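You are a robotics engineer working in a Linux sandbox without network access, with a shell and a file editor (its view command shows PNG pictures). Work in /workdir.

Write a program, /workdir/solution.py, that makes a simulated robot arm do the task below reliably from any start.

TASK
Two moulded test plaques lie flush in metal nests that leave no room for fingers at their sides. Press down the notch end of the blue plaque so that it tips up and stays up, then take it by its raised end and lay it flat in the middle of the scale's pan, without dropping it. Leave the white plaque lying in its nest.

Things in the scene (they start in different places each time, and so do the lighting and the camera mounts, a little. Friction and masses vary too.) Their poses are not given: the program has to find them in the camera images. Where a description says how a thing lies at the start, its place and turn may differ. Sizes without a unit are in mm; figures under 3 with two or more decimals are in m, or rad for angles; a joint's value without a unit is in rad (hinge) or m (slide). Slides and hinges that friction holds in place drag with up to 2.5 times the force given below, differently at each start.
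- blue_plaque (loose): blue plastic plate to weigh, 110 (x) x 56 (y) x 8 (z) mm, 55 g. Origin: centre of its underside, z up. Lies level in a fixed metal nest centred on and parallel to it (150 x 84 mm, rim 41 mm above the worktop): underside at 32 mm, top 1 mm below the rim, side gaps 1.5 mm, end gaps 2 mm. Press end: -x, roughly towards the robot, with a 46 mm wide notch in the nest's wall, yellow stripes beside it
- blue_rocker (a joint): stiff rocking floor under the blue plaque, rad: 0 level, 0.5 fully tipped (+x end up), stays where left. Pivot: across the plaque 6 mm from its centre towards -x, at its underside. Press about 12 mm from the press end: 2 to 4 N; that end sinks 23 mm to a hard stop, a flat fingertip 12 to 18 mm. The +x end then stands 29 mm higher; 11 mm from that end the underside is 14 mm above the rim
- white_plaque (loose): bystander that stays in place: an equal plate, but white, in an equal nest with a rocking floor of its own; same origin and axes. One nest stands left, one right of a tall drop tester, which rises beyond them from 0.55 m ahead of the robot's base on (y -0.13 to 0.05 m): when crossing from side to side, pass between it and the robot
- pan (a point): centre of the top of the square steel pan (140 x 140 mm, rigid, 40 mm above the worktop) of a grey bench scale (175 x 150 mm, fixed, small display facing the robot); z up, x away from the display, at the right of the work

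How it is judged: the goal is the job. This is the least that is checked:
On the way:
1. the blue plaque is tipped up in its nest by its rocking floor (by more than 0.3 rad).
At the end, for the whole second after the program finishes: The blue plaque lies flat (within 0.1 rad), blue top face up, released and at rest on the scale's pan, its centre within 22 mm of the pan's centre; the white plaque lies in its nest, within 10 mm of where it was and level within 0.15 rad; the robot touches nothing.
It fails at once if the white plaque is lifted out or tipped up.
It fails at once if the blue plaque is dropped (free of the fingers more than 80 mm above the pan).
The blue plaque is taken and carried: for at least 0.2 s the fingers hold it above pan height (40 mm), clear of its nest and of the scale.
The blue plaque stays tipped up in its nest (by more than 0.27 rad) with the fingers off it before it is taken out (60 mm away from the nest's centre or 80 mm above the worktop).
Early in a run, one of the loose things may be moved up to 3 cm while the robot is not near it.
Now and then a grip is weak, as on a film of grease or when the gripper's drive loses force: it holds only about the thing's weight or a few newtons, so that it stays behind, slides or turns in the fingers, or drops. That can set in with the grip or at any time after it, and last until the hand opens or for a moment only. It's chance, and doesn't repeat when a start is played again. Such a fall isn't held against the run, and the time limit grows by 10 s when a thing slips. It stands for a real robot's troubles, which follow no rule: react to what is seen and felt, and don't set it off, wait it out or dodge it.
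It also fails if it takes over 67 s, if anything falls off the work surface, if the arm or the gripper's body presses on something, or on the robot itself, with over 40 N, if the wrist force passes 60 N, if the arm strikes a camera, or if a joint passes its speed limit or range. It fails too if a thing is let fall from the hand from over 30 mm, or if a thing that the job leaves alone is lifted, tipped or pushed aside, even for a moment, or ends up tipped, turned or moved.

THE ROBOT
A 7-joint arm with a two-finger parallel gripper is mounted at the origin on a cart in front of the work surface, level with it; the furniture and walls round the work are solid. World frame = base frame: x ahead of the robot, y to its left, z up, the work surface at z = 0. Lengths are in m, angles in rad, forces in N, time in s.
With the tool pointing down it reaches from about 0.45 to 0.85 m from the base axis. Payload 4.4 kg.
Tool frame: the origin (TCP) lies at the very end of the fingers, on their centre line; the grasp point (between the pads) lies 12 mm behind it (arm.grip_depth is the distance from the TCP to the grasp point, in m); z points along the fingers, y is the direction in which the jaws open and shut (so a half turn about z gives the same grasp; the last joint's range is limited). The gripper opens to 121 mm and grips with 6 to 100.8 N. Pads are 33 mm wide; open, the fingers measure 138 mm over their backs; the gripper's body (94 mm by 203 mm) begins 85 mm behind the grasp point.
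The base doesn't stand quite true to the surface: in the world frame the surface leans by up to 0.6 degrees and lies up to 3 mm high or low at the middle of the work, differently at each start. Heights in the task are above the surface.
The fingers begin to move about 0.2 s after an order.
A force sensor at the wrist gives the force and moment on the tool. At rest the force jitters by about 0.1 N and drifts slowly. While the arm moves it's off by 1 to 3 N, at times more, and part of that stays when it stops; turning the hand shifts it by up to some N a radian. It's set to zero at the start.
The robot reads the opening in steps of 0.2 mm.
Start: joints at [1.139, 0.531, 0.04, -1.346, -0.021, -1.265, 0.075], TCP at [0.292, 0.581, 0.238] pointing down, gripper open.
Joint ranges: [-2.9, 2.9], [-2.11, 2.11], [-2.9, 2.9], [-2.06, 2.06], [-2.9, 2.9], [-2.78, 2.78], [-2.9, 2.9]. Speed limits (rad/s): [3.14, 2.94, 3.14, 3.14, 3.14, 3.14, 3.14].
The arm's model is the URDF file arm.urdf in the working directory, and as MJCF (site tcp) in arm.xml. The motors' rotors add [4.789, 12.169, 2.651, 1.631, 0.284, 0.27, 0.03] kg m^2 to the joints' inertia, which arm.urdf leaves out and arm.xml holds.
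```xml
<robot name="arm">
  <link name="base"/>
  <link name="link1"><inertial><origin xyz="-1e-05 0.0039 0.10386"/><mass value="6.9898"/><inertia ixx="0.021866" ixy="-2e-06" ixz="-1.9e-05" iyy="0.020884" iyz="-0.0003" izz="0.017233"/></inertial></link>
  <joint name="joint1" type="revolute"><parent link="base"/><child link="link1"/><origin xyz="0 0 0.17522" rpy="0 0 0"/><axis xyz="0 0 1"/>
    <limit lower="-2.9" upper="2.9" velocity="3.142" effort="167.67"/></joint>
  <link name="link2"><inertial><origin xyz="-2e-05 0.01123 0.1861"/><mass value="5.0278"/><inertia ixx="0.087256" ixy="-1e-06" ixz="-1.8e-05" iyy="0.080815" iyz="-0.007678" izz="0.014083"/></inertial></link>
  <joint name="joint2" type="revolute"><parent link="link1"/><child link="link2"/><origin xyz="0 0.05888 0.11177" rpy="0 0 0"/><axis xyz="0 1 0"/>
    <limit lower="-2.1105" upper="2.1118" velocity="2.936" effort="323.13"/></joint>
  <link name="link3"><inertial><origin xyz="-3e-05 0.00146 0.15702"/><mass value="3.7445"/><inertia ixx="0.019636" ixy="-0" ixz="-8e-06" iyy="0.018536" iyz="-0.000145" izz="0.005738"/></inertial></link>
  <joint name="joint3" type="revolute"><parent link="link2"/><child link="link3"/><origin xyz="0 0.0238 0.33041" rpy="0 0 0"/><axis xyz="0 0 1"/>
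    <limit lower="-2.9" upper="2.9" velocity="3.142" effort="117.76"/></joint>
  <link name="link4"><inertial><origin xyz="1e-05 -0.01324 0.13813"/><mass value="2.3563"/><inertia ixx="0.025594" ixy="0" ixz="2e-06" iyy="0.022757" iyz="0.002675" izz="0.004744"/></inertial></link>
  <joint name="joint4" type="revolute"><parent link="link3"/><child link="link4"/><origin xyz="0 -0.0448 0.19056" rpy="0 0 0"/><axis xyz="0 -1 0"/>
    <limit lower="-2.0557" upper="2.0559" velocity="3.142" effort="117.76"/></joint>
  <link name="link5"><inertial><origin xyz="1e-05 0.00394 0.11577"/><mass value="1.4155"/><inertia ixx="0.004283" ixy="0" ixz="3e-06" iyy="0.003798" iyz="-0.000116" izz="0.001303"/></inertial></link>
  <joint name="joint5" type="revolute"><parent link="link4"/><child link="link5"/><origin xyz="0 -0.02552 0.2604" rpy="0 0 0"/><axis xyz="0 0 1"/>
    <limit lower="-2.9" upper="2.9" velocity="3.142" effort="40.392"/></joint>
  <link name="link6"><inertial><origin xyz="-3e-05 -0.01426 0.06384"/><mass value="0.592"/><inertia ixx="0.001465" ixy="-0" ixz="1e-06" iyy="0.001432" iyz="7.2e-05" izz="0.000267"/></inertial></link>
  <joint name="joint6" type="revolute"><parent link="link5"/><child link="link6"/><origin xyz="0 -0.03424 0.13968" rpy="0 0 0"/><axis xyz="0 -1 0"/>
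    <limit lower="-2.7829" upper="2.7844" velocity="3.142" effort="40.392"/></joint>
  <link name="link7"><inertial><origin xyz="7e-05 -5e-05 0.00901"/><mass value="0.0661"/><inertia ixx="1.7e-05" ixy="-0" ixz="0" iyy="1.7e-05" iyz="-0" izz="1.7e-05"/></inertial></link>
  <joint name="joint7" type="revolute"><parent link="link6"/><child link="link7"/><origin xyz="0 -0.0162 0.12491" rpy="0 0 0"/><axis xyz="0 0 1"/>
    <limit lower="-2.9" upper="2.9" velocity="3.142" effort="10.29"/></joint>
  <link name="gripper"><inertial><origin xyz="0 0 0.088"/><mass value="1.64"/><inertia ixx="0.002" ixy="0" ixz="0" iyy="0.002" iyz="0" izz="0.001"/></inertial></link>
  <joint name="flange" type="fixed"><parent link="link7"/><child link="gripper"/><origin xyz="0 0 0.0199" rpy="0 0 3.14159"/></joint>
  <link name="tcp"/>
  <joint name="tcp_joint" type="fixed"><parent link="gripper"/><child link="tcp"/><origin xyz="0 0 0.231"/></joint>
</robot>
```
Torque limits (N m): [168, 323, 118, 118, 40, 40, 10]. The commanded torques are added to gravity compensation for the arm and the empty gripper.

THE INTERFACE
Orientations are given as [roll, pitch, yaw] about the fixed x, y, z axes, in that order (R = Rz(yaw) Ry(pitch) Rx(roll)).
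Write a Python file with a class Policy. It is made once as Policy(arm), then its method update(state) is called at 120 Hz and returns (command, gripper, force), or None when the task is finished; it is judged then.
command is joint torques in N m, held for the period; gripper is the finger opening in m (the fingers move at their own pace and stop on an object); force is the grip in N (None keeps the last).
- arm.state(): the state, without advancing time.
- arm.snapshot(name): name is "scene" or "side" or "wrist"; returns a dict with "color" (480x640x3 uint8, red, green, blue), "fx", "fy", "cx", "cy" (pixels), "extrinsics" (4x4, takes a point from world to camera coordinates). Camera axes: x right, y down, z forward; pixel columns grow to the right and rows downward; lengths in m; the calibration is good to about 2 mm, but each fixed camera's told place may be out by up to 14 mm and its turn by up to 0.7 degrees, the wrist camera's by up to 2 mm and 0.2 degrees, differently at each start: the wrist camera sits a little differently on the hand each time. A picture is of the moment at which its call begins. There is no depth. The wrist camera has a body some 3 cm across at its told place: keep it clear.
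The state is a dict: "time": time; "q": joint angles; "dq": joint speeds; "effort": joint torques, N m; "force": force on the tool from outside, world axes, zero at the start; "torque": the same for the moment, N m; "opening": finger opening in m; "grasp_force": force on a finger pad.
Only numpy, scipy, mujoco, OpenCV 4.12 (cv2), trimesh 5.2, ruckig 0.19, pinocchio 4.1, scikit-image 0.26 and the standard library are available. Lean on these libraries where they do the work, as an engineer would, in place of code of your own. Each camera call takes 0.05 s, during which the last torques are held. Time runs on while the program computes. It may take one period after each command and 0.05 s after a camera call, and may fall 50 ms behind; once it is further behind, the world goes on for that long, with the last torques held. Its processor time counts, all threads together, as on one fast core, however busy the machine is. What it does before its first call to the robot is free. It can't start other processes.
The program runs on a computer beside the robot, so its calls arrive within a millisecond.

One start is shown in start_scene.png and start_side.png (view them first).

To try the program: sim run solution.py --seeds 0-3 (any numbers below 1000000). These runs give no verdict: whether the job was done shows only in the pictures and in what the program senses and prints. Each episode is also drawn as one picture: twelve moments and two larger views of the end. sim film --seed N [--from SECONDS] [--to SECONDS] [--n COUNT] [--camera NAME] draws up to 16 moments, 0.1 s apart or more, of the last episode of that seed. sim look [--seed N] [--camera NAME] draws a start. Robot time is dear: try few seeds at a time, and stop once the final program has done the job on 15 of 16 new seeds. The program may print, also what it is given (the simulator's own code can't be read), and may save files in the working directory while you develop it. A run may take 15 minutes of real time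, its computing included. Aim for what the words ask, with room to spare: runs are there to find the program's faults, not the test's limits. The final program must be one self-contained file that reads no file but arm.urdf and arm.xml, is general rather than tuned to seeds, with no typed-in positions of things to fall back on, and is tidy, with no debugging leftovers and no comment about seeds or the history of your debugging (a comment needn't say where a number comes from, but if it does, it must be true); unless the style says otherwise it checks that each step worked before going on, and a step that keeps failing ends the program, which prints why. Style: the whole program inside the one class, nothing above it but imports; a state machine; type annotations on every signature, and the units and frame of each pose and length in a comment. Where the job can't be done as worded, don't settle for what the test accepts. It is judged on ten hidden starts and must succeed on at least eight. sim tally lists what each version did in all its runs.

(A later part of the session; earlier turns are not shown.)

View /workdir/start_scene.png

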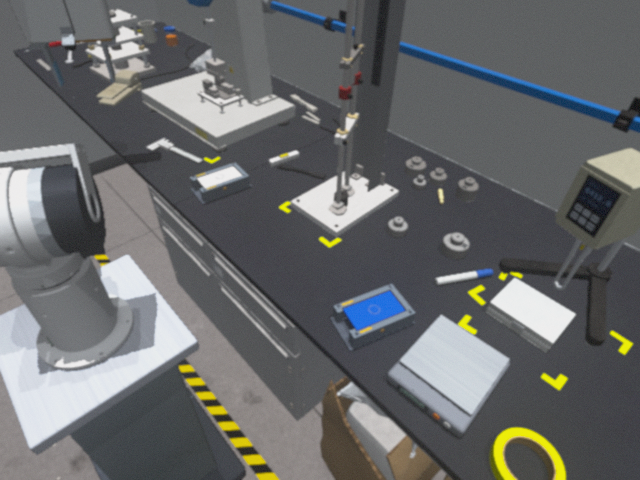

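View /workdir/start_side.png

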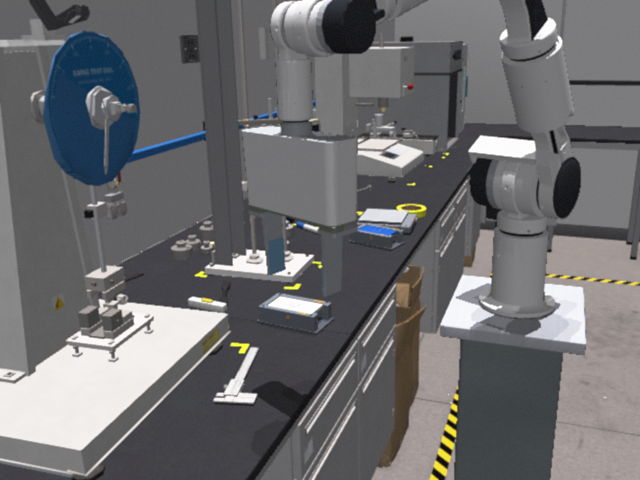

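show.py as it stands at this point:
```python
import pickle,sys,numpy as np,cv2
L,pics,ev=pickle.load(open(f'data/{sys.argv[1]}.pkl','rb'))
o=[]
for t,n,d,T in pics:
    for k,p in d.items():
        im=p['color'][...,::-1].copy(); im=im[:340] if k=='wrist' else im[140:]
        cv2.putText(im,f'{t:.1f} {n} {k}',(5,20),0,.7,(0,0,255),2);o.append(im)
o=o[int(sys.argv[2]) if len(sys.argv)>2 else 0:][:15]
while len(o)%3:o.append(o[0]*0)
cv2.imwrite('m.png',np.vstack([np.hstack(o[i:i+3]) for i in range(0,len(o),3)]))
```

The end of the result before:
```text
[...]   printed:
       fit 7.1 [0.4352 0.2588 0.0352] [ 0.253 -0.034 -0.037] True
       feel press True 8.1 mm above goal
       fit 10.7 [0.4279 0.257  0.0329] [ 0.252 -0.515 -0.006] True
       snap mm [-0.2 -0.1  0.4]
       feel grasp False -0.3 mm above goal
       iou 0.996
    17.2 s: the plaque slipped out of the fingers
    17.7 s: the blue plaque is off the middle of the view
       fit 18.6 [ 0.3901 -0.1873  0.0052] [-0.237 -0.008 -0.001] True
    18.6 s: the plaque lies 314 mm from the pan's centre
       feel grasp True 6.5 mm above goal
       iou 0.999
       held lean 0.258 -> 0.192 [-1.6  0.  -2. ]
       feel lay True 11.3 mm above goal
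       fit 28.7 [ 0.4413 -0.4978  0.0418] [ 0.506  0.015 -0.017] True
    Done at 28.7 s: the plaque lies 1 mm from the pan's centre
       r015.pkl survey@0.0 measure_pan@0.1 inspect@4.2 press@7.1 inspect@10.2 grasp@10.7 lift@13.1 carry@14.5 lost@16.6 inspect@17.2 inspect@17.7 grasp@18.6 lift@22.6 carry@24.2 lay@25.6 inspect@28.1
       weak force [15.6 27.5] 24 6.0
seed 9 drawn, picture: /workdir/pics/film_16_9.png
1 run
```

```bash
cd /workdir; python show.py r014 7; cp m.png m2.png; sim film --seed 8 --from 18 --to 28 --n 16 --camera scene
```

View /workdir/m2.png

```text
picture: /workdir/pics/part_1_8.png
```

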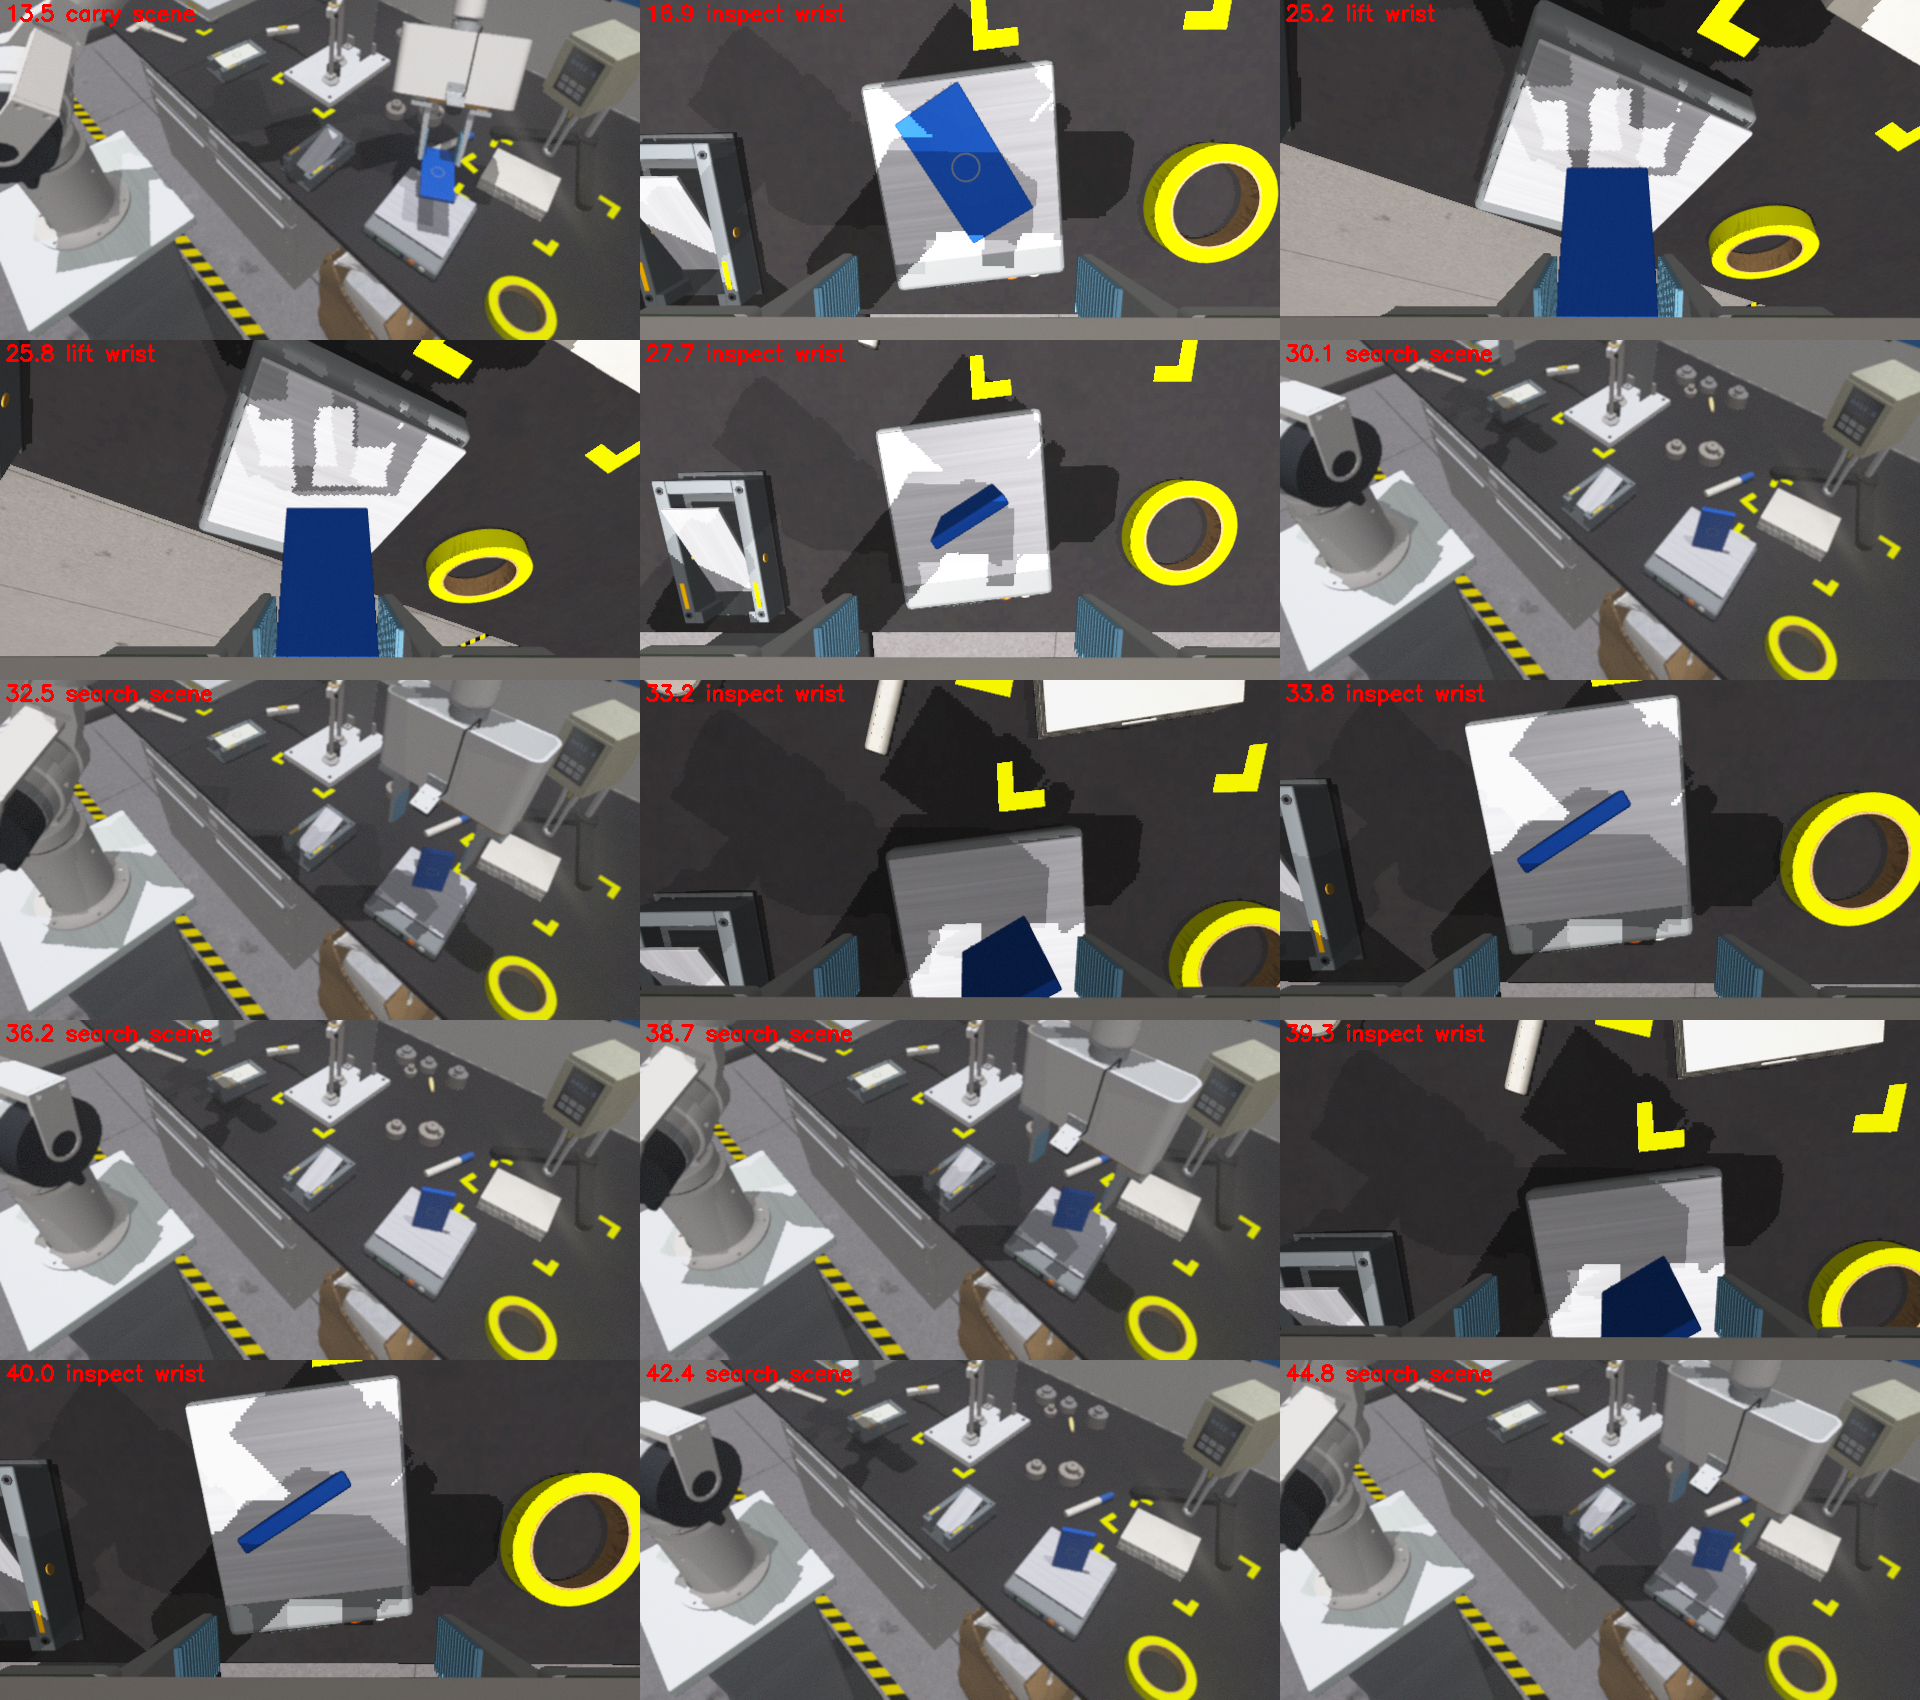

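```bash
cd /workdir; python - <<'E'
import pickle,numpy as np
np.set_printoptions(precision=4,suppress=True,linewidth=170)
L,pics,ev=pickle.load(open('data/r014.pkl','rb'))
for r in L[(L[:,0]>18.5)&(L[:,0]<27)][::14]: print(round(r[0],2),r[15:18].round(1),r[21:27])
E
```

```text
18.51 [0.6 2.9 3.2] [ 0.08    0.5723 30.      0.5004 -0.4484  0.0513]
18.62 [1.3 2.8 3.5] [ 0.08    0.     30.      0.5004 -0.4488  0.0517]
18.74 [0.3 3.  2.2] [ 0.08    0.     30.      0.5003 -0.4488  0.0518]
18.86 [0.5 2.9 2.6] [ 0.0798  0.     30.      0.5004 -0.4488  0.0519]
18.98 [0.2 2.9 2.1] [ 0.066   0.     30.      0.5004 -0.4488  0.052 ]
19.09 [0.4 3.  2. ] [ 0.0549 29.9978 30.      0.5004 -0.4488  0.052 ]
19.21 [0.2 3.  0.2] [ 0.0549 29.9948 30.      0.5006 -0.4488  0.0532]
19.32 [ 1.3  2.5 -0.4] [ 0.0549 29.9954 30.      0.5005 -0.4489  0.0671]
19.44 [0.1 3.3 2.5] [ 0.0549 29.995  30.      0.5005 -0.4488  0.0947]
19.56 [0.4 2.3 2.4] [ 0.0549 29.9954 30.      0.5004 -0.4487  0.1236]
19.68 [0.5 3.6 4.9] [ 0.0549 29.9956 30.      0.5004 -0.4487  0.1411]
19.79 [0.6 2.7 1.3] [ 0.0549 29.9952 30.      0.5004 -0.4487  0.1442]
19.91 [0.8 3.  1.8] [ 0.0549 29.9949 30.      0.5003 -0.4484  0.1448]
20.02 [1.3 3.1 1.6] [ 0.0549 29.9952 30.      0.4991 -0.4491  0.1449]
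20.14 [0.7 3.4 1.4] [ 0.0549 29.9955 30.      0.4975 -0.4506  0.1444]
20.26 [0.8 3.  1.3] [ 0.0549 29.9948 30.      0.4952 -0.4523  0.1444]
20.38 [0.2 2.  1.9] [ 0.0549 29.9948 30.      0.4912 -0.4544  0.1442]
20.49 [-2.5  3.   1.6] [ 0.0549 29.9953 30.      0.4866 -0.4579  0.1445]
20.61 [-0.7  1.6  0.5] [ 0.0549 29.9953 30.      0.4825 -0.4607  0.1445]
20.72 [-1.5  1.4 -0.3] [ 0.0549 29.9958 30.      0.4784 -0.463   0.1439]
20.84 [-1.7  2.  -1.1] [ 0.0549 29.9957 30.      0.4749 -0.4656  0.1441]
20.96 [-1.5  1.  -1.4] [ 0.0549 29.9959 30.      0.4724 -0.4694  0.1452]
21.08 [-2.1  1.9 -2.3] [ 0.0549 29.9964 30.      0.4685 -0.4708  0.1445]
21.19 [-1.4  1.  -3.2] [ 0.0549 29.9967 30.      0.4649 -0.4703  0.1424]
21.31 [-2.1  1.5 -3.4] [ 0.0549 29.9966 30.      0.4628 -0.4713  0.1424]
21.42 [-1.9  1.6 -4. ] [ 0.0549 29.9966 30.      0.4616 -0.473   0.1435]
21.54 [-1.7  1.7 -3.7] [ 0.0549 29.9969 30.      0.4611 -0.474   0.1443]
21.66 [-1.6  1.8 -3.7] [ 0.0549 29.997  30.      0.461  -0.4743  0.1443]
21.78 [-1.3  1.6 -3.4] [ 0.0549 29.9971 30.      0.461  -0.4743  0.1442]
21.89 [-1.4  1.7 -3.1] [ 0.0549 29.9967 30.      0.461  -0.4739  0.1425]
22.01 [-0.9  1.4 -3.3] [ 0.0549 29.9969 30.      0.4609 -0.4738  0.1394]
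22.12 [-1.5  1.5 -3.7] [ 0.0549 29.9963 30.      0.4611 -0.4741  0.1361]
22.24 [-1.6  1.5 -3.2] [ 0.0549 29.9972 30.      0.4611 -0.4744  0.133 ]
22.36 [-2.6  0.   2.3] [ 0.0549 29.9904 30.      0.4612 -0.4745  0.1301]
22.48 [-1.   1.9 -2.5] [ 0.0549 29.9943 30.      0.4618 -0.4744  0.1302]
22.59 [-0.9  1.5 -3.2] [ 0.0562  0.025  30.      0.4617 -0.4744  0.1302]
22.71 [-1.   1.7 -3.1] [ 0.0711  0.     30.      0.4614 -0.4744  0.1301]
22.82 [-1.7  1.2 -3.1] [ 0.0756  0.     30.      0.4611 -0.4744  0.1302]
22.94 [-1.7  1.5 -3.3] [ 0.076   0.     30.      0.4611 -0.4737  0.1296]
23.06 [-2.4  1.3 -3.6] [ 0.076   0.     30.      0.4615 -0.4725  0.1286]
23.18 [-2.4  1.  -3.1] [ 0.076   0.     30.      0.4622 -0.4722  0.1288]
23.29 [-2.1  1.4 -1.9] [ 0.076   0.     30.      0.4636 -0.4731  0.1305]
23.41 [-2.  1. -1.] [ 0.076   0.     30.      0.4648 -0.4729  0.131 ]
23.52 [-1.6  1.1 -1.3] [ 0.076   0.     30.      0.4653 -0.4712  0.1295]
23.64 [-1.7  1.5 -0.2] [ 0.076   0.     30.      0.4671 -0.4713  0.1298]
23.76 [-0.4  0.9  0.8] [ 0.076   0.     30.      0.4689 -0.471   0.1303]
23.88 [-1.4  0.6  0.9] [ 0.076   0.     30.      0.4698 -0.4699  0.1302]
23.99 [-0.3  1.9  1.9] [ 0.076   0.     30.      0.471  -0.4684  0.1301]
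24.11 [0.5 2.2 2. ] [ 0.076   0.     30.      0.4719 -0.4679  0.1301]
24.22 [0.8 2.9 1.6] [ 0.076   0.     30.      0.4722 -0.4677  0.1298]
24.34 [0.8 3.1 1.7] [ 0.076   0.     30.      0.4728 -0.4671  0.1301]
24.46 [1.2 2.6 1.9] [ 0.076   0.     30.      0.4734 -0.4668  0.1304]
24.58 [0.4 3.  2.4] [ 0.076   0.     30.      0.4735 -0.4666  0.1304]
24.69 [0.5 2.8 2.5] [ 0.076   0.     30.      0.4735 -0.4666  0.1303]
24.81 [0.5 2.8 2.4] [ 0.0758  0.     30.      0.4735 -0.4666  0.1303]
24.92 [0.7 2.5 2.4] [ 0.0619  0.     30.      0.4736 -0.4666  0.1303]
25.04 [0.4 2.9 2.4] [ 0.0553 29.9993 30.      0.4735 -0.4666  0.1304]
25.16 [0.4 2.8 2.4] [ 0.0553 29.9992 30.      0.4735 -0.4666  0.1304]
25.32 [1.2 2.9 0.8] [ 0.0553 29.9996 30.      0.4738 -0.4667  0.132 ]
25.44 [1.2 2.7 1.7] [ 0.0553 29.9997 30.      0.4739 -0.4669  0.1402]
25.56 [0.6 2.7 2.3] [ 0.0553 29.9986 30.      0.4736 -0.4669  0.1484]
25.68 [0.5 2.6 1.7] [ 0.0555 17.1171 30.      0.4735 -0.4669  0.1505]
25.79 [0.2 2.7 1.6] [ 0.0558  9.2083 30.      0.4735 -0.4669  0.1506]
25.96 [0.7 2.9 2. ] [ 0.0558  9.1661 30.      0.4735 -0.4667  0.1505]
26.08 [0.6 2.8 2.4] [ 0.0558  9.1659 30.      0.4732 -0.4664  0.1485]
26.19 [0.7 2.8 1.9] [ 0.0558  9.1661 30.      0.4732 -0.4663  0.1431]
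26.31 [0.5 2.7 1.7] [ 0.0558  9.1661 30.      0.4734 -0.4663  0.1377]
26.42 [0.8 2.9 1.7] [ 0.0558  9.166  30.      0.4735 -0.4663  0.1329]
26.54 [-0.   3.6  0.6] [ 0.0558  9.166  30.      0.4734 -0.4662  0.1293]
26.66 [0.5 3.  1.4] [ 0.0558  9.1662 30.      0.4735 -0.4664  0.1297]
26.78 [0.3 2.9 2.3] [ 0.0614  0.     30.      0.4736 -0.4665  0.13  ]
26.89 [0.  3.  2.4] [ 0.0742  0.     30.      0.4736 -0.4668  0.1302]
```

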